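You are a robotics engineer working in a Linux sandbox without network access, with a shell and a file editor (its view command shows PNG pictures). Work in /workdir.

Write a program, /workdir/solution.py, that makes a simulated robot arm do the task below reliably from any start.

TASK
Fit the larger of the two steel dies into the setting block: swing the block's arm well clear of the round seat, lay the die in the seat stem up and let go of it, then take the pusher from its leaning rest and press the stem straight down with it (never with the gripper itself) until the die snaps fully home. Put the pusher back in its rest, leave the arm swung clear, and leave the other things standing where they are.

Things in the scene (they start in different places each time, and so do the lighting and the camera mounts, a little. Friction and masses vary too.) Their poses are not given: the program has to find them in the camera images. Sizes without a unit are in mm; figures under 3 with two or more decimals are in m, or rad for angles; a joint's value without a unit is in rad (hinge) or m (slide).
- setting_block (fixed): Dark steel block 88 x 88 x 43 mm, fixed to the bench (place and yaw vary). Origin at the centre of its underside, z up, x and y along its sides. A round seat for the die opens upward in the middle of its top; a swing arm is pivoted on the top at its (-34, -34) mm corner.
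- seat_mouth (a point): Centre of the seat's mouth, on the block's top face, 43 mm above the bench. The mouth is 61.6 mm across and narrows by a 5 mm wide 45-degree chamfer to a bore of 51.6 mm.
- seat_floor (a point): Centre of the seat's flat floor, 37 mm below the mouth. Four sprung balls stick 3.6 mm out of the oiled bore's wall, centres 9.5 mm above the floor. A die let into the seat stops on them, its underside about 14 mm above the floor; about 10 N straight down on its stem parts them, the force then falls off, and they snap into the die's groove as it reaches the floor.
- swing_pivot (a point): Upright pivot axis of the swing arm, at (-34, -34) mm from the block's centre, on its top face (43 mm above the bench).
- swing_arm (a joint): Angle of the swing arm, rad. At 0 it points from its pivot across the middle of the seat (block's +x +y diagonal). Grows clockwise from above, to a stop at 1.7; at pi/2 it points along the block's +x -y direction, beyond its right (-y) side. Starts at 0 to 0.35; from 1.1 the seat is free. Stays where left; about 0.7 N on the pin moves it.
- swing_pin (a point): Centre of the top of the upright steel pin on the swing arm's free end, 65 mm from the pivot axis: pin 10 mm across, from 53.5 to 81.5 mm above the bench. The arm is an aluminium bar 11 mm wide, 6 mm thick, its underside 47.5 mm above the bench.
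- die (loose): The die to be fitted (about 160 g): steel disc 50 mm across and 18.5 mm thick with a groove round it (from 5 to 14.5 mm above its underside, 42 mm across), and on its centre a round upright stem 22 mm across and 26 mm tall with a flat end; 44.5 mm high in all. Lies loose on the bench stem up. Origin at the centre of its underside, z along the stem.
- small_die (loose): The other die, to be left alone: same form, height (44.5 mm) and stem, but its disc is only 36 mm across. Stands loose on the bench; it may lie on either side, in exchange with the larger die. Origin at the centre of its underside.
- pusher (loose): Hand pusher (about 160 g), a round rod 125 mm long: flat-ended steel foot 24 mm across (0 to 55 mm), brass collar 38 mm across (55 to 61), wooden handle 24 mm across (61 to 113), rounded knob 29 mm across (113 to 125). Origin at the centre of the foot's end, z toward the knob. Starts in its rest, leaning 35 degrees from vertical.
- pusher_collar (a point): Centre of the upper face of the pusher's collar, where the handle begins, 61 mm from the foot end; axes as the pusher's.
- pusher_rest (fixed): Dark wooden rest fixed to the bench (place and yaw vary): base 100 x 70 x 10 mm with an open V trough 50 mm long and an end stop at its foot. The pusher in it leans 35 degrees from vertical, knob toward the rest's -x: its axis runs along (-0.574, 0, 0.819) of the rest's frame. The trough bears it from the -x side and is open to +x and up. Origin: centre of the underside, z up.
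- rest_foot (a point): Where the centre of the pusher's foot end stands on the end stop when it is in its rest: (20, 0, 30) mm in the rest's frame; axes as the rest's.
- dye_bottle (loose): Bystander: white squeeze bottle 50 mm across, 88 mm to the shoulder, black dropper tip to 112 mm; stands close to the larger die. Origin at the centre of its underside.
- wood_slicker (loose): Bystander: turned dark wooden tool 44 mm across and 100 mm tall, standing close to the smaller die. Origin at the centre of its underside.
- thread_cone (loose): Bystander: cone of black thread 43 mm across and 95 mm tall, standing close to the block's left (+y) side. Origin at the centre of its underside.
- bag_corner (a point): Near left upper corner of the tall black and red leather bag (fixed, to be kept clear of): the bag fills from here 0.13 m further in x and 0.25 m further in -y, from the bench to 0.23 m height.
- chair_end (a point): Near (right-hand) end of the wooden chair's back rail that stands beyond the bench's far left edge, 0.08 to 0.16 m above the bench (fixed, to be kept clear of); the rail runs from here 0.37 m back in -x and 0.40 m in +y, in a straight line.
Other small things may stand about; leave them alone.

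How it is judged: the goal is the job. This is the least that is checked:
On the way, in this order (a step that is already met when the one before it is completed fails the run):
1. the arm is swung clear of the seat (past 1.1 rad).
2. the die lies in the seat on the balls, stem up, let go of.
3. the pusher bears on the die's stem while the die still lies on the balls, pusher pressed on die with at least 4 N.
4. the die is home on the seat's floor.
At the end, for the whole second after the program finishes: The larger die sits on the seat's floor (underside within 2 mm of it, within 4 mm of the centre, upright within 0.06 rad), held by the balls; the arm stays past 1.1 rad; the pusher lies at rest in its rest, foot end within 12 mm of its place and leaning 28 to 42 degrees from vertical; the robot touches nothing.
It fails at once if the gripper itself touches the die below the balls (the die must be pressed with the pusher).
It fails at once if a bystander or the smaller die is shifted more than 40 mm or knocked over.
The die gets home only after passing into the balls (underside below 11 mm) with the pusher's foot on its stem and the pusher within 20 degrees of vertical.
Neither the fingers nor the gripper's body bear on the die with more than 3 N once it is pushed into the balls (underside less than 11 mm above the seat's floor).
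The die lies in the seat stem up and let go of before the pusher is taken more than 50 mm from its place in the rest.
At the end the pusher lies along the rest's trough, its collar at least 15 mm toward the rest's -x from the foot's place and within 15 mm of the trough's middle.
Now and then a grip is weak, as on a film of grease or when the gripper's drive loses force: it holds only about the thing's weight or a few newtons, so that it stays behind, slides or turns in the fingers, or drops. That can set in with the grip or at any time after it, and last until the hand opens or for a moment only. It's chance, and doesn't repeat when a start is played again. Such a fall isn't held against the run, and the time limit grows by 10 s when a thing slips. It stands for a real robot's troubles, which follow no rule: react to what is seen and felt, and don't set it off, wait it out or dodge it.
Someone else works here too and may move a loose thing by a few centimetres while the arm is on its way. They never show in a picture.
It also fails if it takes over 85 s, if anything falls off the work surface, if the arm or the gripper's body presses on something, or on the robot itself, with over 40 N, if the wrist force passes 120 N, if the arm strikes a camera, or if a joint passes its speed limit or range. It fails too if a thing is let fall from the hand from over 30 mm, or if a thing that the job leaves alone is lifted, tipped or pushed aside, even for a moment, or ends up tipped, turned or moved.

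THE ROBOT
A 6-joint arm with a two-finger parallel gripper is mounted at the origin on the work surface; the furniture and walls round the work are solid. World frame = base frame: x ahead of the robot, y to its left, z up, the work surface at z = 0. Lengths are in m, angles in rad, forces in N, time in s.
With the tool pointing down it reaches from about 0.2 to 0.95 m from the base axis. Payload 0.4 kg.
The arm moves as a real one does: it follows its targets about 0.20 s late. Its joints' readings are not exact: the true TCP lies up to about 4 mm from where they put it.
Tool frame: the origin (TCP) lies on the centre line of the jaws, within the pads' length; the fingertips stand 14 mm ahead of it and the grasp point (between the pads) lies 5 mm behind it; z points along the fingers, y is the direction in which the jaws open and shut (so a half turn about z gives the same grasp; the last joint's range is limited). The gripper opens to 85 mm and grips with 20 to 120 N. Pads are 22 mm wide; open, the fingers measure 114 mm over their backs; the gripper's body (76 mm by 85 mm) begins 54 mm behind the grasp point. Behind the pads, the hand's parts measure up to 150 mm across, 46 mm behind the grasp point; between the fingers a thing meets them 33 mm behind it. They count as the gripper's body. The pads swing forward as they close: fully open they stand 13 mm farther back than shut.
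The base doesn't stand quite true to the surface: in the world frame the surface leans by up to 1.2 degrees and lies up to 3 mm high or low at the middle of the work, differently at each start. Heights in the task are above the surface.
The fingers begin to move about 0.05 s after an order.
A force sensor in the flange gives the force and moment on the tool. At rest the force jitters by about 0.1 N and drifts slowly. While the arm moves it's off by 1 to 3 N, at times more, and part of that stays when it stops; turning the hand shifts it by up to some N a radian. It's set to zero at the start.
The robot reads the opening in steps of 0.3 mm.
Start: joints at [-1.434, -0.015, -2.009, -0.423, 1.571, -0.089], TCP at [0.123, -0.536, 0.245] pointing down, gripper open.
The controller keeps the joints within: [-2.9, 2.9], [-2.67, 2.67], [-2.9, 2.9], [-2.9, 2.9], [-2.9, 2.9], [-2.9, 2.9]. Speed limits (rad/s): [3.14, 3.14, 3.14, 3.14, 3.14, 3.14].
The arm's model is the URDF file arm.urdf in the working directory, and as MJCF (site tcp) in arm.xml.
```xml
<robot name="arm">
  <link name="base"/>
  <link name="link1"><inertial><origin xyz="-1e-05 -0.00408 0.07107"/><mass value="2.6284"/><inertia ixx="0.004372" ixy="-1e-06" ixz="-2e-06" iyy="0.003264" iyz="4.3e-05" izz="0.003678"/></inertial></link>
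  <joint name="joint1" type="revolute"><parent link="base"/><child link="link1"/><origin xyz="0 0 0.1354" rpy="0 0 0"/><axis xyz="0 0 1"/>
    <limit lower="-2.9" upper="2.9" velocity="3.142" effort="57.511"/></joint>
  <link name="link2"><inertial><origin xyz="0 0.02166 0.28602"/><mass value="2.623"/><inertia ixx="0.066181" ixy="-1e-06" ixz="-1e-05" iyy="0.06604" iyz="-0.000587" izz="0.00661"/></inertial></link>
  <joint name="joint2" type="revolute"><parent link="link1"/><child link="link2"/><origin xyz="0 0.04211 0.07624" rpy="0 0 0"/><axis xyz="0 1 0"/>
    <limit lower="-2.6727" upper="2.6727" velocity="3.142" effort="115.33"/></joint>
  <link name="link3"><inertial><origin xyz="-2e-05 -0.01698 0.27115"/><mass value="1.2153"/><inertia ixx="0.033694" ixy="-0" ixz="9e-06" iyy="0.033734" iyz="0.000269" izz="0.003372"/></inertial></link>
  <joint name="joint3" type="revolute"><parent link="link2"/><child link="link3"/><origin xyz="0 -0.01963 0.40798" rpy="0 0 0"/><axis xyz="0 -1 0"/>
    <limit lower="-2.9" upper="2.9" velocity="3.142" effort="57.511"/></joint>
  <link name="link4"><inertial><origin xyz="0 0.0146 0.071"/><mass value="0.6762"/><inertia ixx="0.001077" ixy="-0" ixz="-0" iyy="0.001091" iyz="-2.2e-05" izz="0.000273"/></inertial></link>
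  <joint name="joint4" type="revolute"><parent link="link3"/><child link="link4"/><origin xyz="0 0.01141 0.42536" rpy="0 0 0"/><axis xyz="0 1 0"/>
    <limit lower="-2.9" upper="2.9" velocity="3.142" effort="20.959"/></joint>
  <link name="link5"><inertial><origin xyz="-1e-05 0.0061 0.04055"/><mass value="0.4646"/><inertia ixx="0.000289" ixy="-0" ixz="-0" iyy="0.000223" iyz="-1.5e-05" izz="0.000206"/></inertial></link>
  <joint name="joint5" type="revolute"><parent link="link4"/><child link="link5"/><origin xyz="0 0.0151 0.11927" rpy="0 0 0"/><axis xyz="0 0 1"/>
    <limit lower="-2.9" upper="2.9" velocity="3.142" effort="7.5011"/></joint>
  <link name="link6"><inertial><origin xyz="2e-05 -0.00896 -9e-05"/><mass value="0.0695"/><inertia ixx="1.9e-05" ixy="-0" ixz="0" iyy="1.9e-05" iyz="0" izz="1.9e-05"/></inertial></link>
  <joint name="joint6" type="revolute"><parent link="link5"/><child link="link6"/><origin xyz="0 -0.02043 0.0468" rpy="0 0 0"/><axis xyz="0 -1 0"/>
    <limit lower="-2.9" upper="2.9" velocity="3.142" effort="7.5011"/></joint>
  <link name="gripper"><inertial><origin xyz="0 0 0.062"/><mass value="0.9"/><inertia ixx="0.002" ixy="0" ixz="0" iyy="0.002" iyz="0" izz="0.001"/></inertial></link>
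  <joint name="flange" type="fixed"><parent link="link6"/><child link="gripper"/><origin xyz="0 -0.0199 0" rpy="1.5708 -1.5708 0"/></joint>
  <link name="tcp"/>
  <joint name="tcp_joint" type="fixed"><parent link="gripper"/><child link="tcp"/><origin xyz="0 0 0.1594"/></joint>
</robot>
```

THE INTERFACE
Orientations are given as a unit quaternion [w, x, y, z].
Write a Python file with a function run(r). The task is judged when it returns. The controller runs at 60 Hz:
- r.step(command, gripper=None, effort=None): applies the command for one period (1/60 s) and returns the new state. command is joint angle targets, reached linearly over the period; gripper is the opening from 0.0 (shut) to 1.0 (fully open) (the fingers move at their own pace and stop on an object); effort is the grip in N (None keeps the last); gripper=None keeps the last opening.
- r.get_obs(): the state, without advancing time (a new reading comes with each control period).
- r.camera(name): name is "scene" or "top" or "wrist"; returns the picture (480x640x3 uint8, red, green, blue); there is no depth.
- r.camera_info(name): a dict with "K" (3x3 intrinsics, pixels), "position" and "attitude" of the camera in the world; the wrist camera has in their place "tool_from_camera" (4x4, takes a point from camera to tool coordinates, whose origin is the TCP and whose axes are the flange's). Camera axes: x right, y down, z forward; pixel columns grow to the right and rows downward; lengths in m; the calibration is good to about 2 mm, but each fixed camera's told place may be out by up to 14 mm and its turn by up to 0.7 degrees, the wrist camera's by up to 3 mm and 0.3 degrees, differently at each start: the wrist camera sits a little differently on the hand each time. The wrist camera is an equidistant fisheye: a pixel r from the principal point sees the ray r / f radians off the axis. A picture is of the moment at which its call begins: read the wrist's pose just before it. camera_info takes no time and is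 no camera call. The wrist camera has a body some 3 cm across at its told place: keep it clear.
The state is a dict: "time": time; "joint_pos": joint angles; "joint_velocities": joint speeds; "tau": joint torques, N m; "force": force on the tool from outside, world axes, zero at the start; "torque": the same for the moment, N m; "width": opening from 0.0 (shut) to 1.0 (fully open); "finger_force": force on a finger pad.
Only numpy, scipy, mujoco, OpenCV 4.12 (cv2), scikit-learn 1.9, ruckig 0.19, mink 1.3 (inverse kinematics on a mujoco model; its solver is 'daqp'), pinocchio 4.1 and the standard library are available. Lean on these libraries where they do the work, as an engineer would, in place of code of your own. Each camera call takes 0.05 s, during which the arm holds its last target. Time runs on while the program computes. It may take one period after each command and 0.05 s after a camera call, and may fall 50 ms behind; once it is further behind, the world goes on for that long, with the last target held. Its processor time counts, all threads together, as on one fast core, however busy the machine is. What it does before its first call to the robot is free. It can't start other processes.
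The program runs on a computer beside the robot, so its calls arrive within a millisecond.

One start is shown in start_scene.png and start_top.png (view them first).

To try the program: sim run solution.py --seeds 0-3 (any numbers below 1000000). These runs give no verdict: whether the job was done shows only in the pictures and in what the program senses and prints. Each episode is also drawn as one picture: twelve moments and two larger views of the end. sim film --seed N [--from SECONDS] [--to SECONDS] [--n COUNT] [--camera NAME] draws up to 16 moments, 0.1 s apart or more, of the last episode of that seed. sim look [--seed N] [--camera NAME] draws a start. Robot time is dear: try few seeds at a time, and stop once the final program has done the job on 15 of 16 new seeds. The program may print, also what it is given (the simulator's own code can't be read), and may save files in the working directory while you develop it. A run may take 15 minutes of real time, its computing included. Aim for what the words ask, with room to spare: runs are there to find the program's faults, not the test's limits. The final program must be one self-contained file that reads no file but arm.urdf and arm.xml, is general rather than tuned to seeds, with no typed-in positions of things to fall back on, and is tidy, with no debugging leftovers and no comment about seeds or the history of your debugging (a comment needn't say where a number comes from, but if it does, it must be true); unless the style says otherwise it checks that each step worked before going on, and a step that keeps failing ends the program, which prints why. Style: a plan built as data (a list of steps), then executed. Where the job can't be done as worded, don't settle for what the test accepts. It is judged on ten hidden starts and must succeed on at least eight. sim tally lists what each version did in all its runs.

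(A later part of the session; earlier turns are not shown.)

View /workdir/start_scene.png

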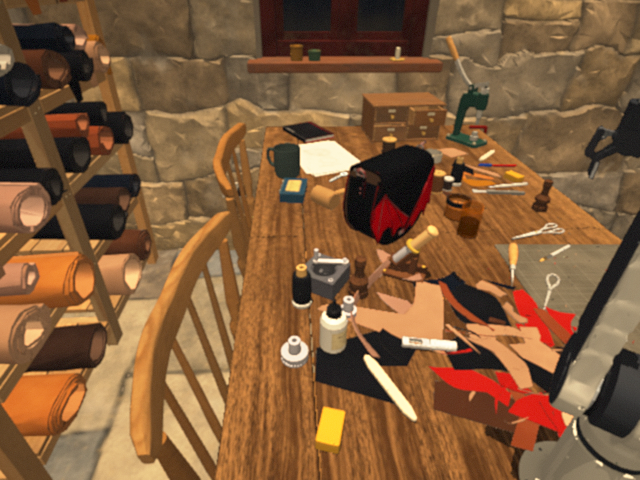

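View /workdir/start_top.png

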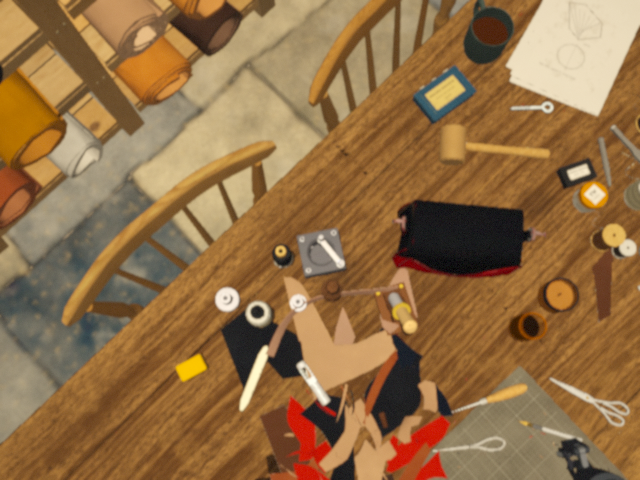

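```bash
cd /workdir; mkdir -p src; cat > src/a_head.py <<'E'
"""Fit the larger die into the setting block and press it home with the pusher.

The job is the list PLAN at the end of this file. Each step looks, acts and then
checks its own result; a step that fails is tried again, and one that keeps
failing ends the program with the reason.

Things are found by sweeping colour templates over horizontal planes and then
measured by fitting their outlines to the edges in the wrist camera's pictures.
Lengths are in m, angles in rad, forces in N; a pose is a 4x4 matrix.
"""
from dataclasses import dataclass
from functools import cached_property

import cv2
import mink
import mujoco
import numpy as np
from scipy.optimize import approx_fprime
from scipy.spatial.transform import Rotation

cv2.setNumThreads(1)

MM = 1e-3
PERIOD = 1 / 60
UP = np.array([0.0, 0.0, 1.0])

BLOCK_HALF, BLOCK_TOP = 44 * MM, 43 * MM
SEAT_FLOOR, ON_BALLS = 6 * MM, 20 * MM        # the die's underside, above the block's
PIVOT = np.array([-34, -34, 0]) * MM
PIN_REACH, PIN_TOP = 65 * MM, 81.5 * MM
DIE_RADIUS, SMALL_DIE_RADIUS, DISC_TOP, DIE_TOP = 25 * MM, 18 * MM, 18.5 * MM, 44.5 * MM
STEM_WIDTH, HANDLE_WIDTH = 22 * MM, 24 * MM
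PUSHER_LENGTH, REST_LEAN, REST_FOOT_HEIGHT = 125 * MM, np.radians(35), 30 * MM
BAG_SIZE = np.array([0.13, 0.25, 0.23])
FULL_OPENING = 85 * MM


class StepFailed(Exception):
    """A step did not do its job and may be tried again."""


class Hopeless(Exception):
    """The job cannot be finished from the present state."""


# ---------------------------------------------------------------- geometry

def pose_of(position=(0, 0, 0), rotation=None):
    pose = np.eye(4)
    pose[:3, 3] = position
    if rotation is not None:
        pose[:3, :3] = rotation
    return pose


def turn(vector):
    return cv2.Rodrigues(np.asarray(vector, float))[0]


def turn_between(start, end):
    """The world-frame rotation vector that takes one pose's attitude to another's."""
    return Rotation.from_matrix(end[:3, :3] @ start[:3, :3].T).as_rotvec()


def apply(pose, points):
    return np.asarray(points) @ pose[:3, :3].T + pose[:3, 3]


def moved(pose, shift, rotation=(0, 0, 0)):
    """The pose shifted, and turned about its own origin, along the world's axes."""
    return pose_of(pose[:3, 3] + shift, turn(rotation) @ pose[:3, :3])


def unit(vector):
    return vector / (np.linalg.norm(vector, axis=-1, keepdims=True) + 1e-12)


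def heading(angle):
    return np.array([np.cos(angle), np.sin(angle), 0.0])


def bearing(vector):
    return np.arctan2(vector[1], vector[0])


def angle_between(a, b):
    return np.arccos(np.clip(unit(a) @ unit(b), -1, 1))


def swing_onto(a, b):
    """The shortest rotation vector that takes direction a to direction b."""
    return unit(np.cross(a, b)) * angle_between(a, b)


def hand_down(position, yaw, tilt=0.0):
    """A tool pose with the camera's side toward yaw and the fingers tilted that way."""
    return pose_of(position, turn(UP * yaw) @ turn([0, -tilt, 0]) @ np.diag([1.0, -1, -1]))


def circle(radius, z, centre=(0, 0), count=36):
    a = np.linspace(0, 2 * np.pi, count, endpoint=False)
    return np.c_[centre[0] + radius * np.cos(a), centre[1] + radius * np.sin(a), np.full(count, z)]


def lathe(*profile):
    """Corner points of a convex turned part, from (radius, height) pairs in mm."""
    return np.vstack([circle(radius * MM, z * MM) for radius, z in profile])


def box(xs, ys, zs):
    return np.array(np.meshgrid(xs, ys, zs)).reshape(3, -1).T


def hand_parts(opening):
    """The gripper as convex point sets in the tool frame, at the given jaw opening."""
    gap = opening / 2 / MM
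    back = 13 * (opening / FULL_OPENING) ** 2
    knuckle = 64 + 11 * opening / FULL_OPENING
    parts = [box([-38, 0, 38], [-42, 0, 42], [-59, -100, -160])]
    for side in (-1, 1):
        parts.append(box([-11, 11], side * np.array([gap, gap + 15]), np.array([14, -5, -24]) - back))
        parts.append(np.vstack([box([-14, 14], side * np.array([gap, gap + 22]), [-24 - back]),
                                box([-20, 20], side * np.array([10, 40, knuckle]), [-51, -90])]))
    return [part * MM for part in parts]


E
cat > src/b_vision.py <<'E'
# ------------------------------------------------------------------ vision

def ramp(values, low, high):
    return np.clip((values - low) / (high - low), 0, 1).astype(np.float32)


class Camera:
    """Intrinsics and mount: in the world for a fixed camera, on the tool for the wrist's."""

    def __init__(self, info):
        self.K = info["K"]
        self.on_hand = "tool_from_camera" in info
        if self.on_hand:
            self.told = np.array(info["tool_from_camera"])
        else:
            attitude = Rotation.from_quat(info["attitude"], scalar_first=True)
            self.told = pose_of(info["position"], attitude.as_matrix())
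        self.correction = np.zeros(6)
        self.white = np.ones(3, np.float32)

    def mount(self, correction=None):
        correction = self.correction if correction is None else correction
        return moved(self.told, correction[:3], correction[3:])

    def pixels(self, local):
        if self.on_hand:
            radial = np.hypot(local[..., 0], local[..., 1]) + 1e-12
            scale = np.arctan2(radial, local[..., 2]) / radial
        else:
            scale = 1 / np.maximum(local[..., 2], 1e-3)
        return local[..., :2] * (scale * self.K[0, 0])[..., None] + self.K[:2, 2]


class View:
    """One picture, where it was taken from, and the colour maps made of it."""

    def __init__(self, image, camera, tool=np.eye(4), opening=FULL_OPENING):
        self.image, self.camera, self.tool, self.opening = image, camera, tool, opening
        self.rgb = image.astype(np.float32) / camera.white

    def project(self, points, correction=None):
        pose = self.tool @ self.camera.mount(correction)
        return self.camera.pixels((points - pose[:3, 3]) @ pose[:3, :3])

    @staticmethod
    def sample(picture, pixels):
        grid = pixels.reshape(-1, pixels.shape[-2], 2).astype(np.float32)
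        values = cv2.remap(picture, grid, None, cv2.INTER_LINEAR)
        return values.reshape(pixels.shape[:-1] + picture.shape[2:])

    @cached_property
    def open_view(self):
        """1 where the picture shows the scene, 0 where it shows the hand."""
        mask = np.ones(self.image.shape[:2], np.float32)
        if self.camera.on_hand:
            for part in hand_parts(self.opening):
                corners = self.project(apply(self.tool, part[part[:, 2] > -0.095]))
                cv2.fillConvexPoly(mask, cv2.convexHull(corners.astype(np.int32)), 0)
        return mask

    @cached_property
    def light(self):
        return cv2.transform(self.rgb, np.full((1, 3), 1 / 3))

    @cached_property
    def log_light(self):
        return np.log(self.light + 20)

    @cached_property
    def warmth(self):
        red, blue = self.rgb[..., 0], self.rgb[..., 2]
        return (red - blue) / (red + blue + 10)

    @cached_property
    def greenness(self):
        return (self.rgb[..., 1] + 3) / (self.rgb[..., 0] + 3)

    @cached_property
    def grey(self):
        return ramp(abs(self.warmth), 0.26, 0.06) * ramp(self.light, 30, 50)

    @cached_property
    def steel(self):
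        return ramp(abs(self.warmth), 0.2, 0.05) * ramp(self.light, 50, 100)

    @cached_property
    def bright_steel(self):
        return self.steel * (0.6 + 0.4 * ramp(self.light, 130, 190))

    @cached_property
    def black(self):
        return ramp(self.light, 85, 55) * ramp(self.warmth, 0.32, 0.2)

    @cached_property
    def yellow(self):
        return ramp(self.warmth, 0.12, 0.25) * ramp(self.greenness, 0.68, 0.8) * ramp(self.light, 50, 80)

    @cached_property
    def brass(self):
        return self.yellow * ramp(self.warmth, 0.3, 0.42)

    @cached_property
    def dark_wood(self):
        return ramp(self.greenness, 0.68, 0.6) * ramp(self.light, 110, 85) * ramp(self.warmth, 0.2, 0.3)

    @cached_property
    def log_colour(self):
        return np.log(self.rgb + 30)


# A template is a list of rings: (colour map, height, inner radius, outer radius, weight), in mm.
def die_template(radius):
    return [("bright_steel", 18.5, radius - 8, radius - 1, 0.7), ("bright_steel", 44.5, 6, 11, 0.3),
            ("bright_steel", 18.5, radius + 3, radius + 9, -0.7), ("black", 18.5, 0, 12, -1.0)]


TEMPLATES = {
    "block": [("grey", 43, 0, 44, 1.0), ("grey", 43, 64, 80, -1.0), ("black", 43, 0, 44, -0.5)],
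    "die": die_template(25),
    "small_die": die_template(18),
    "bottle": [("steel", 80, 17, 24, 0.5), ("black", 100, 0, 10, 0.5), ("steel", 60, 32, 40, -0.3)],
    "cone": [("yellow", 95, 5, 10, 0.6), ("black", 60, 14, 19, 0.4), ("black", 40, 30, 40, -0.3),
             ("yellow", 95, 16, 22, -0.4)],
    "slicker": [("dark_wood", 12, 0, 19, 0.3), ("dark_wood", 50, 0, 12, 0.3), ("dark_wood", 92, 0, 12, 0.4),
                ("dark_wood", 50, 30, 40, -0.3)],
    "collar": [("brass", 78, 0, 17, 1.0), ("brass", 78, 24, 34, -1.0)],
}


def sweep(name, views, centre, reach, cell=2 * MM, avoid=()):
    """Where within reach of centre the named template fits best: (point on the bench, score)."""
    steps = np.arange(-reach - 0.08, reach + 0.08, cell)
    plane = np.stack(np.meshgrid(centre[0] + steps, centre[1] + steps, [centre[2]], indexing="ij"), -1)[:, :, 0]
    score = np.zeros(plane.shape[:2], np.float32)
    pixels = {z: [view.project(plane + UP * z * MM) for view in views] for z in {r[1] for r in TEMPLATES[name]}}
    for colour, z, inner, outer, weight in TEMPLATES[name]:
        span = np.arange(-int(outer * MM / cell), int(outer * MM / cell) + 1) * cell / MM
        radius = np.hypot(*np.meshgrid(span, span))
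        ring = ((radius >= inner) & (radius <= outer)).astype(np.float32)
        seen = [view.sample(view.open_view, at) for view, at in zip(views, pixels[z])]
        total = sum(view.sample(getattr(view, colour), at) * s for view, at, s in zip(views, pixels[z], seen))
        score += weight * cv2.filter2D(total / np.maximum(sum(seen), 1), -1, ring / ring.sum())
    score[np.linalg.norm(plane - centre, axis=-1) > reach] = -1
    for point, radius in avoid:
        score[np.linalg.norm(plane[..., :2] - point[:2], axis=-1) < radius] = -1
    best = np.unravel_index(score.argmax(), score.shape)
    return plane[best], float(score[best])


def mean_over(views, colour, points):
    """The mean of a colour map over each row of world points, in all views that show them."""
    total = count = 0
    for view in views:
        at = view.project(points)
        seen = view.sample(view.open_view, at)
        total = total + (view.sample(getattr(view, colour), at) * seen).sum(-1)
        count = count + seen.sum(-1)
    return total / np.maximum(count, 1)


@dataclass
class Shape:
    """Convex parts whose joint outline shows, and painted circles, in a thing's own frame."""
    parts: list         # (corner points, colour map that is higher inside or None for any edge)
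    marks: list = ()    # (circle points, +1 if it is lighter inside, -1 if darker)


SCREWS = np.array([[34, 34], [-34, 34], [34, -34]]) * MM
BLOCK = Shape([(box([-BLOCK_HALF, BLOCK_HALF], [-BLOCK_HALF, BLOCK_HALF], [0, BLOCK_TOP]), "grey")],
              [(circle(radius * MM, BLOCK_TOP + 0.5 * MM, screw, 16), sign)
               for screw in SCREWS for radius, sign in ((5.5, 1), (2.4, -1))])
DIE = Shape([(lathe((25, 0), (25, 18.5)), "steel"), (lathe((11, 18.5), (11, 44.5)), "steel")],
            [(circle(4.5 * MM, DIE_TOP, count=24), -1)])
SEATED_DIE = Shape([], DIE.marks + [(circle(DIE_RADIUS, DISC_TOP), 1)])
PUSHER = Shape([(lathe((12, 0), (12, 55)), "steel"), (lathe((19, 55), (19, 61)), None),
                (lathe((12, 61), (12, 113)), None),
                (lathe((12, 114.5), (14.5, 117.5), (14.5, 120), (12, 123), (6, 125)), None)])


def outline(shape, pose, view, spacing=3.0):
    """Yields (points in the thing's frame, tangents there, colour map, sign) for the edges in view."""
    def pixels(points):
        return view.project(apply(pose, points))

    def anticlockwise_hull(points):
        return points[cv2.convexHull(pixels(points).astype(np.float32), returnPoints=False)[:, 0]]

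    hulls = [anticlockwise_hull(corners) for corners, _ in shape.parts]
    polygons = [pixels(hull).astype(np.float32) for hull in hulls]
    for hull, polygon, (_, colour) in zip(hulls, polygons, shape.parts):
        loop = np.vstack([hull, hull[:1]])
        run = np.r_[0, np.cumsum(np.linalg.norm(np.diff(pixels(loop), axis=0), axis=1))]
        at = np.linspace(0, run[-1], int(np.clip(run[-1] / spacing, 8, 90)), endpoint=False) + 0.5
        points = np.stack([np.interp(at, run, loop[:, k]) for k in range(3)], 1)
        tangents = np.diff(loop, axis=0)[np.clip(np.searchsorted(run, at) - 1, 0, len(hull) - 1)]
        free = np.array([all(cv2.pointPolygonTest(other, (float(u), float(v)), True) < -1
                             for other in polygons if other is not polygon) for u, v in pixels(points)])
        if free.any():
            yield points[free], tangents[free], colour, 1
    for points, sign in shape.marks:
        points = anticlockwise_hull(points)
        yield points, np.roll(points, -1, 0) - np.roll(points, 1, 0), "log_light", sign


def match_edges(shape, pose, view, reach):
    """Search across each model edge: (points, normals, pixels found, strengths from 0 to 1)."""
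    offsets = np.arange(-reach - 1.5, reach + 1.6, 0.5)
    found = []
    for points, tangents, colour, sign in outline(shape, pose, view):
        at = view.project(apply(pose, points))
        along = unit(view.project(apply(pose, points + unit(tangents) * MM)) - at)
        normals = np.c_[along[:, 1], -along[:, 0]]
        line = at[:, None] + normals[:, None] * offsets[:, None]
        profile = view.sample(getattr(view, colour or "log_colour"), line)
        drop = profile[:, :-4] - profile[:, 4:]
        drop = sign * drop if colour else np.linalg.norm(drop, axis=-1)
        middle = offsets[2:-2]
        peak = (drop * np.exp(-0.5 * (middle / reach) ** 2))[:, 1:-1].argmax(1) + 1
        rows = np.arange(len(at))
        before, top, after = (drop[rows, peak + k] for k in (-1, 0, 1))
        shift = middle[peak] + 0.5 * np.clip(0.5 * (after - before) / np.maximum(2 * top - before - after, 1e-3), -1, 1)
        seen = view.sample(view.open_view, line).min(1) > 0.9
        found.append([a[seen] for a in (points, normals, at + normals * shift[:, None], ramp(top, 0.06, 0.25))])
    return [np.concatenate(column) for column in zip(*found)]


MOUNT_SPREAD = np.r_[[2 * MM] * 3, [0.003] * 3]


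def fit(shape, guess, views, spread, reaches=(8, 5, 3, 2, 2), calibrate=False):
    """Refine a pose on the pictures' edges: (pose, share of the model's edges that were found).

    spread is the guess's uncertainty, three shifts and three turns along the world's axes.
    With calibrate, the wrist camera's mount is refined along with the pose.
    """
    camera = views[0].camera
    scale = np.r_[spread, MOUNT_SPREAD] if calibrate else np.asarray(spread, float)
    state = np.r_[np.zeros(6), camera.correction / MOUNT_SPREAD] if calibrate else np.zeros(6)

    def pose_at(x):
        return moved(guess, x[:3] * scale[:3], x[3:6] * scale[3:6])

    def misses(x):
        correction = x[6:] * MOUNT_SPREAD if calibrate else None
        pose = pose_at(x)
        return np.concatenate([((view.project(apply(pose, points), correction) - pixels) * normals).sum(1)
                               for view, (points, normals, pixels, _) in zip(views, matches)])

    for reach in reaches:
        matches = [match_edges(shape, pose_at(state), view, reach) for view in views]
        strength = np.concatenate([match[3] for match in matches])
        if len(strength) < 12:
            return guess, 0.0
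        slope = approx_fprime(state, misses, 1e-3)
        miss, change = misses(state), np.zeros_like(state)
        for _ in range(4):
            weight = 0.5 * strength / (1 + ((miss + slope @ change) / (0.3 * reach)) ** 2)
            change = np.linalg.solve(slope.T @ (slope * weight[:, None]) + np.eye(len(state)),
                                     -slope.T @ (weight * miss) - state)
        state = state + change
        if calibrate:
            camera.correction = state[6:] * MOUNT_SPREAD
    return pose_at(state), float(np.mean(strength * (abs(misses(state)) < 1.2)))


def spread_of(level, height, tilt, yaw=1e-4):
    return np.array([level * MM, level * MM, height * MM, tilt, tilt, yaw])


def pin_at(angle, reach=PIN_REACH):
    """The point of the swing arm at this reach from its pivot, in the block's ground plane."""
    return PIVOT + reach * heading(np.pi / 4 - angle)


def find_block(views, centre, reach, cell):
    """The block's rough pose: a grey square, with the bright arm running to its pivot's corner."""
    point, score = sweep("block", views, centre, reach, cell)
    if score < 0.35:
        raise StepFailed("the block is not to be seen")
    corners = np.vstack([circle(r * MM, BLOCK_TOP, count=4) for r in (50, 54, 58)])
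    yaws = np.radians(np.arange(0, 360, 3))
    poses = [pose_of(point, turn(UP * yaw)) for yaw in yaws]
    square = mean_over(views, "grey", np.array([apply(p, corners @ turn(UP * np.pi / 4).T) for p in poses]))
    root = np.array([pin_at(0.17, r * MM) + UP * 53.5 * MM for r in range(0, 36, 3)])
    arm = mean_over(views, "light", np.array([apply(p, root) for p in poses]))
    quarter = cv2.blur(np.tile(square, 2)[None], (5, 1))[0, 30:60].argmax()
    return poses[max(range(quarter, 120, 30), key=lambda k: arm[k])]


def find_swing_angle(views, block):
    """The swing arm's angle: where a bright neutral bar with two edges runs out from the pivot."""
    angles = np.arange(-0.1, 1.8, 0.01)
    reaches = np.arange(16, 66, 2) * MM

    def strip(offset):
        rows = [PIVOT + UP * 53.5 * MM + reaches[:, None] * heading(np.pi / 4 - a)
                + offset * MM * heading(3 * np.pi / 4 - a) for a in angles]
        points = apply(block, rows)
        return mean_over(views, "steel", points) + mean_over(views, "log_light", points)

    contrast = strip(-3.5) + strip(3.5) - strip(-8) - strip(8)
    return float(angles[contrast.argmax()]), float(contrast.max())


def find_bag(view):
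    """The middle of the bag's top: the largest black patch of its size."""
    steps = np.arange(-0.95, 0.95, 5 * MM)
    plane = np.stack(np.meshgrid(steps, steps, [0.8 * BAG_SIZE[2]], indexing="ij"), -1)[:, :, 0]
    dark = view.sample(ramp(view.rgb[..., 1], 60, 40), view.project(plane))
    cover = cv2.blur(dark, tuple(int(size / (5 * MM)) for size in BAG_SIZE[1::-1]))
    return plane[cover > cover.max() - 0.02].mean(0) * [1, 1, 0]


def rested_pusher(foot, yaw):
    """The pusher's pose in a rest whose x axis points toward yaw."""
    return pose_of(foot, turn(UP * yaw) @ turn([0, -REST_LEAN, 0]))


def pusher_likeness(views, poses):
    """How well each pose puts a steel foot, a brass collar and a yellow handle on the pictures."""
    def along(heights, sideways):
        return np.einsum("nij,kj->nki", poses[:, :3, :3], box([0], sideways, heights) * MM) + poses[:, None, :3, 3]

    return (mean_over(views, "steel", along([4, 14, 24, 34], [-7, 7]))
            - mean_over(views, "steel", along([10, 30], [-18, 18]))
            + mean_over(views, "yellow", along([58], [-16, 0, 16]))
            + mean_over(views, "yellow", along([75, 90, 105, 119], [-8, 8]))
            - mean_over(views, "yellow", along([90, 105, 119], [-20, 20]))) / 3


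def find_rested_pusher(views, centre, reach):
    """The leaning pusher's rough pose, searched from its brass collar, and its likeness."""
    best, tried = (None, -1.0), []
    for _ in range(3):
        collar, _ = sweep("collar", views, centre, reach, 3 * MM, tried)
        tried.append((collar, 0.04))
        leaning = np.array([rested_pusher(collar + UP * REST_FOOT_HEIGHT + heading(yaw) * 58 * MM * np.sin(REST_LEAN), yaw)
                            for yaw in np.radians(np.arange(0, 360, 6))])
        shifts = box([-8, -4, 0, 4, 8], [-8, -4, 0, 4, 8], [0]) * MM
        poses = np.concatenate([pose_of(shift) @ leaning for shift in shifts])
        likeness = pusher_likeness(views, poses)
        if likeness.max() > best[1]:
            best = poses[likeness.argmax()], float(likeness.max())
    return best


E
cat > tv.py <<'E'
import pickle,glob,time,sys
exec(open('src/a_head.py').read()+open('src/b_vision.py').read())
np.set_printoptions(precision=4,suppress=True,linewidth=160)
def draw(v,shape,pose,s=4,half=80):
    c=v.project(apply(pose,[[0,0,.04]]))[0].astype(int)
    M=np.array([[s,0,(half-c[0])*s],[0,s,(half-c[1])*s]],float)
    im=cv2.warpAffine(np.ascontiguousarray(v.image[...,::-1]),M,(2*half*s,)*2,flags=cv2.INTER_CUBIC)
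    for p,*_ in outline(shape,pose,v):
        for u in v.project(apply(pose,p)): cv2.circle(im,tuple((u*s+M[:,2]).round().astype(int)),1,(0,255,0),-1)
    return im
if __name__=='__main__':
  rows=[]
  for f in sorted(glob.glob('data/s*')):
    o=pickle.load(open(f,'rb'));t=time.process_time()
    top=View(o['top'][0],Camera(o['top'][1]));wc=Camera(o['wi'])
    b=find_block([top],np.zeros(3),.95,5*MM);print('top block',b[:3,3],bearing(b[:3,0]),'bag',find_bag(top),time.process_time()-t)
    V=[View(i,wc,T) for T,i in o['views']]
    b=find_block([V[2]],b[:3,3],.05,2*MM);print(' wrist',b[:3,3],bearing(b[:3,0]))
    for k in (2,4,5,6):
        p,q=fit(BLOCK,b,[V[k]],spread_of(10,3,.01,.1));print('  ',k,p[:3,3],p[:3,2],bearing(p[:3,0]).round(3),round(q,2))
    t=time.process_time();b,q=fit(BLOCK,b,[V[2],V[5],V[6]],spread_of(10,3,.012,.1),calibrate=True);print('  all',b[:3,3],b[:3,2],q,wc.correction,time.process_time()-t)
    print(' swing',[find_swing_angle([V[k]],b) for k in (2,5,6)])
    c=b[:3,3]
    for n in TEMPLATES:
        t=time.process_time();print(' ',n,sweep(n,[top],c,.3,3*MM),sweep(n,[V[0],V[2],V[4]],c,.3,3*MM),round(time.process_time()-t,2))
    d,_=sweep('die',[V[3],V[4]],c,.3);d=pose_of(d)
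    for vs in ([3],[4],[3,4]):
        p,q=fit(DIE,d,[V[k] for k in vs],spread_of(8,2,.01));print('  die',vs,p[:3,3],round(q,2))
    d=p
    t=time.process_time();pt,l=find_rested_pusher([top],c,.35);print(' pusher top',pt[:3,3],bearing(pt[:3,0]),l,time.process_time()-t)
    pu,l=find_rested_pusher([V[0],V[2]],pt[:3,3],.08);print(' pusher',pu[:3,3],bearing(pu[:3,0]),l)
    for vs in ([0],[1],[2],[0,1,2]):
        p,q=fit(PUSHER,pu,[V[k] for k in vs],spread_of(8,3,.03,.15));print('  pusher',vs,p[:3,3],apply(p,[0,0,.125]),np.degrees(angle_between(p[:3,2],UP)).round(1),round(q,2))
    rows.append(np.hstack([draw(V[5],BLOCK,b,3),draw(V[4],DIE,d,6,40),draw(V[2],PUSHER,p,3),draw(V[1],PUSHER,p,3)]))
  cv2.imwrite('z.png',np.vstack(rows))
  cv2.imwrite('m.png',np.hstack([V[0].image[...,::-1]//2+(V[0].open_view[...,None]*100).astype(np.uint8)]))
E
OMP_NUM_THREADS=1 python tv.py
```

View /workdir/z.png

```text
top block [ 0.535 -0.125  0.   ] 0.05235987755982989 bag [ 0.5454 -0.3842  0.    ] 0.22718932199999986
 wrist [ 0.533 -0.115  0.   ] 0.05235987755982989
   2 [ 0.5336 -0.1155 -0.0032] [ 0.0003 -0.0005  1.    ] 0.042 0.95
   4 [ 0.534  -0.1153 -0.003 ] [-0.0005 -0.0043  1.    ] 0.04 0.92
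   5 [ 0.5342 -0.1155 -0.0034] [-0.0114 -0.0027  0.9999] 0.042 0.91
   6 [ 0.5337 -0.1149 -0.003 ] [-0.0107 -0.0012  0.9999] 0.039 0.9
  all [ 0.5338 -0.1154 -0.0026] [-0.0168 -0.0031  0.9999] 0.9157705903053284 [-0.0004 -0.     -0.0011  0.     -0.0005  0.0003] 0.10381519599999978
 swing [(0.8399999999999995, 1.2923550605773926), (0.049999999999999906, 1.9642739295959473), (0.029999999999999943, 1.9919395446777344)]
  block (array([ 0.5348, -0.1264, -0.0026]), 0.9688937067985535) (array([ 0.5318, -0.1144, -0.0026]), 0.9394603371620178) 0.22
  die (array([ 0.4358,  0.0926, -0.0026]), 0.9309197664260864) (array([ 0.4328,  0.1016, -0.0026]), 0.7793260812759399) 0.17
  small_die (array([ 0.4208, -0.0904, -0.0026]), 0.8454933762550354) (array([ 0.4298,  0.0956, -0.0026]), 0.5005395412445068) 0.11
  bottle (array([ 0.4598,  0.0206, -0.0026]), 0.7937523126602173) (array([ 0.4598,  0.0266, -0.0026]), 0.7273244857788086) 0.19
  cone (array([ 0.5138, -0.0454, -0.0026]), 0.8155981302261353) (array([ 0.5108, -0.0364, -0.0026]), 0.7641873955726624) 0.25
  slicker (array([ 0.5258, -0.2854, -0.0026]), 0.7718440890312195) (array([ 0.5168, -0.2944, -0.0026]), 0.7326529622077942) 0.21
  collar (array([ 0.4058, -0.2944, -0.0026]), 0.5554015636444092) (array([ 0.3188,  0.0926, -0.0026]), 0.6807498931884766) 0.09
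  die [3] [ 0.4347  0.1022 -0.0047] 1.0
  die [4] [ 0.4345  0.1023 -0.0042] 0.8
  die [3, 4] [ 0.4347  0.1022 -0.0043] 0.9
 pusher top [ 0.4396 -0.2757  0.0274] 0.5235987755982988 0.8713471293449402 0.16677490200000022
 pusher [ 0.4364 -0.2621  0.0574] 0.5235987755982988 0.676259458065033
  pusher [0] [ 0.4319 -0.2669  0.0538] [ 0.3725 -0.2984  0.1591] 32.5 0.43
  pusher [1] [ 0.4381 -0.2654  0.0567] [ 0.3723 -0.2974  0.1581] 35.8 0.37
  pusher [2] [ 0.437  -0.2559  0.056 ] [ 0.3736 -0.2907  0.158 ] 35.3 0.42
  pusher [0, 1, 2] [ 0.4322 -0.267   0.0452] [ 0.3694 -0.3006  0.1479] 34.7 0.35
top block [ 0.555 -0.105  0.   ] -0.2094395102393201 bag [ 0.5575 -0.3717  0.    ] 0.17879758000000034
 wrist [ 0.543 -0.113  0.   ] -0.2094395102393201
   2 [ 0.5426 -0.1131 -0.0012] [-0.0008  0.0001  1.    ] -0.204 0.94
   4 [ 0.5432 -0.1126 -0.0017] [-0.0034 -0.0001  1.    ] -0.206 0.93
   5 [ 0.5429 -0.1125 -0.0019] [-0.0023  0.0006  1.    ] -0.204 0.94
   6 [ 0.5453 -0.1128 -0.0026] [-0.0016 -0.0044  1.    ] -0.205 0.94
  all [ 0.5443 -0.1113 -0.0016] [-0.0029 -0.0048  1.    ] 0.9426523447036743 [ 0.0012 -0.0006 -0.0007  0.002   0.0008 -0.0014] 0.17422309800000058
 swing [(0.19999999999999982, 1.848778247833252), (0.20999999999999983, 2.2016124725341797), (0.17999999999999985, 1.9400215148925781)]
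  block (array([ 0.5573, -0.1073, -0.0016]), 0.9430723786354065) (array([ 0.5423, -0.1103, -0.0016]), 0.9158430695533752) 0.15
  die (array([ 0.4523, -0.0623, -0.0016]), 0.7376741766929626) (array([ 0.4373, -0.0683, -0.0016]), 0.8927220702171326) 0.17
  small_die (array([ 0.4673,  0.0937, -0.0016]), 0.7124788761138916) (array([ 0.4523,  0.0877, -0.0016]), 0.5991582274436951) 0.15
  bottle (array([ 0.4283, -0.1403, -0.0016]), 0.7330887913703918) (array([ 0.4163, -0.1463, -0.0016]), 0.6727368235588074) 0.19
  cone (array([ 0.5813, -0.0233, -0.0016]), 0.8163768649101257) (array([ 0.5663, -0.0293, -0.0016]), 0.8046800494194031) 0.23
  slicker (array([ 0.5363, -0.2693, -0.0016]), 0.7957615852355957) (array([ 0.5183, -0.2963, -0.0016]), 0.7371986508369446) 0.21
  collar (array([ 0.4163, -0.2813, -0.0016]), 0.6864600777626038) (array([ 0.3233,  0.0907, -0.0016]), 0.6301929950714111) 0.07
  die [3] [ 0.4384 -0.0692 -0.0031] 0.58
  die [4] [ 0.438  -0.0684 -0.0036] 0.91
  die [3, 4] [ 0.4386 -0.0685 -0.0019] 0.68
 pusher top [ 0.4509 -0.2734  0.0284] 0.20943951023931956 0.8099737763404846 0.1409501940000002
 pusher [ 0.4395 -0.2661  0.0584] 0.31415926535897926 0.5629231333732605
  pusher [0] [ 0.4397 -0.274   0.0547] [ 0.3749 -0.2906  0.1602] 32.4 0.45
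  pusher [1] [ 0.4337 -0.2615  0.0585] [ 0.3702 -0.2925  0.1615] 34.5 0.34
  pusher [2] [ 0.4405 -0.264   0.0553] [ 0.3697 -0.2818  0.1568] 35.7 0.47
  pusher [0, 1, 2] [ 0.4395 -0.2673  0.0506] [ 0.3677 -0.2913  0.1501] 37.3 0.26
top block [ 0.575 -0.115  0.   ] -0.26179938779914935 bag [ 0.5536 -0.3746  0.    ] 0.1591028829999992
 wrist [ 0.565 -0.115  0.   ] -0.26179938779914935
   2 [ 0.566  -0.1138  0.002 ] [-0.0003 -0.0007  1.    ] -0.243 0.97
   4 [ 0.5665 -0.1139  0.0014] [0.0032 0.0005 1.    ] -0.242 0.96
   5 [ 0.566  -0.114   0.0021] [ 0.0009 -0.0024  1.    ] -0.239 0.97
   6 [ 0.5676 -0.1146  0.0013] [ 0.0006 -0.0019  1.    ] -0.24 0.94
  all [ 0.567  -0.1133  0.0013] [ 0.0019 -0.0035  1.    ] 0.97096186876297 [ 0.0011 -0.0007  0.0006 -0.0006 -0.      0.001 ] 0.13170687699999917
 swing [(0.2699999999999998, 1.9317121505737305), (0.2699999999999998, 2.2880897521972656), (0.2499999999999998, 3.0220537185668945)]
  block (array([ 0.574 , -0.1123,  0.0013]), 0.9560750722885132) (array([ 0.565 , -0.1123,  0.0013]), 0.9408029317855835) 0.12
  die (array([0.475 , 0.1127, 0.0013]), 0.8970686197280884) (array([0.463 , 0.1097, 0.0013]), 0.7417635917663574) 0.14
  small_die (array([ 0.454 , -0.0493,  0.0013]), 0.8463197946548462) (array([ 0.448 , -0.0523,  0.0013]), 0.8624103665351868) 0.13
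  bottle (array([0.481 , 0.0227, 0.0013]), 0.7790642976760864) (array([0.472 , 0.0167, 0.0013]), 0.7315875887870789) 0.18
  cone (array([ 0.592 , -0.0283,  0.0013]), 0.8047193288803101) (array([ 0.583 , -0.0313,  0.0013]), 0.7846512794494629) 0.22
  slicker (array([ 0.532 , -0.2743,  0.0013]), 0.7857946157455444) (array([ 0.517 , -0.3013,  0.0013]), 0.7353679537773132) 0.2
  collar (array([ 0.439 , -0.2743,  0.0013]), 0.6025417447090149) (array([ 0.433 , -0.2743,  0.0013]), 0.4212859272956848) 0.09
  die [3] [0.4635 0.1088 0.0007] 1.0
  die [4] [0.463  0.1104 0.0002] 1.0
  die [3, 4] [0.4636 0.1085 0.0024] 0.98
 pusher top [ 0.4698 -0.2527  0.0313] 0.5235987755982988 0.8162069916725159 0.16426775300000074
 pusher [ 0.4646 -0.2471  0.0613] 0.5235987755982988 0.6179520487785339
  pusher [0] [ 0.4641 -0.2527  0.0581] [ 0.4013 -0.287   0.1607] 34.9 0.39
  pusher [1] [ 0.4641 -0.2557  0.0607] [ 0.3981 -0.285   0.1627] 35.3 0.34
  pusher [2] [ 0.4644 -0.2483  0.0568] [ 0.4009 -0.2812  0.1594] 34.9 0.48
  pusher [0, 1, 2] [ 0.463  -0.2518  0.0465] [ 0.3985 -0.29    0.1465] 36.9 0.43
top block [ 0.55  -0.045  0.   ] 0.20943951023931953 bag [ 0.54   -0.3525  0.    ] 0.12346375200000104
 wrist [ 0.558 -0.063  0.   ] 0.20943951023931953
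   2 [ 0.5587 -0.0634 -0.0012] [0.0099 0.0035 0.9999] 0.223 0.94
   4 [ 0.559  -0.063  -0.0004] [0.0115 0.0002 0.9999] 0.221 1.0
   5 [ 0.5593 -0.0632 -0.0011] [ 0.0028 -0.001   1.    ] 0.226 0.97
   6 [ 0.5581 -0.0656 -0.0011] [ 0.0008 -0.0029  1.    ] 0.226 0.95
  all [ 0.5594 -0.0651 -0.001 ] [0.0147 0.0015 0.9999] 0.9682028889656067 [ 0.0003  0.0017 -0.0004 -0.0004  0.0013 -0.0003] 0.14433701399999954
 swing [(0.1099999999999999, 1.5054831504821777), (0.8899999999999996, 1.1328439712524414), (0.11999999999999988, 1.7380280494689941)]
  block (array([ 0.5484, -0.0461, -0.001 ]), 0.9590136408805847) (array([ 0.5574, -0.0671, -0.001 ]), 0.945996105670929) 0.12
  die (array([ 0.4104, -0.0371, -0.001 ]), 0.8094338178634644) (array([ 0.4194, -0.0581, -0.001 ]), 0.9048552513122559) 0.14
  small_die (array([ 0.4254,  0.1369, -0.001 ]), 0.7911693453788757) (array([ 0.4344,  0.1189, -0.001 ]), 0.6246780753135681) 0.14
  bottle (array([ 0.4104, -0.1181, -0.001 ]), 0.7402619123458862) (array([ 0.3384, -0.0191, -0.001 ]), 0.6287615299224854) 0.15
  cone (array([ 0.5214,  0.0379, -0.001 ]), 0.7979992628097534) (array([ 0.5304,  0.0199, -0.001 ]), 0.7509061694145203) 0.21
  slicker (array([ 0.5154, -0.2531, -0.001 ]), 0.7962532043457031) (array([ 0.5184, -0.3041, -0.001 ]), 0.7371360659599304) 0.22
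  collar (array([ 0.4014, -0.2921, -0.001 ]), 0.6384392380714417) (array([ 0.3174,  0.0979, -0.001 ]), 0.6950840353965759) 0.09
  die [3] [ 0.4194 -0.0579 -0.0025] 0.88
  die [4] [ 0.4189 -0.0562 -0.0028] 0.8
  die [3, 4] [ 0.4202 -0.0567  0.0003] 0.75
 pusher top [ 0.4333 -0.2676  0.029 ] 0.6283185307179586 0.8063235878944397 0.12267136500000042
 pusher [ 0.4402 -0.286   0.059 ] 0.6283185307179586 0.6440786719322205
  pusher [0] [ 0.4412 -0.2866  0.0549] [ 0.385  -0.3241  0.1601] 32.8 0.38
  pusher [1] [ 0.4412 -0.2859  0.0591] [ 0.3823 -0.3263  0.1617] 34.8 0.12
  pusher [2] [ 0.4371 -0.2833  0.0582] [ 0.3801 -0.3274  0.1604] 35.2 0.36
  pusher [0, 1, 2] [ 0.4364 -0.2904  0.0407] [ 0.3826 -0.3291  0.1467] 32.0 0.5
```

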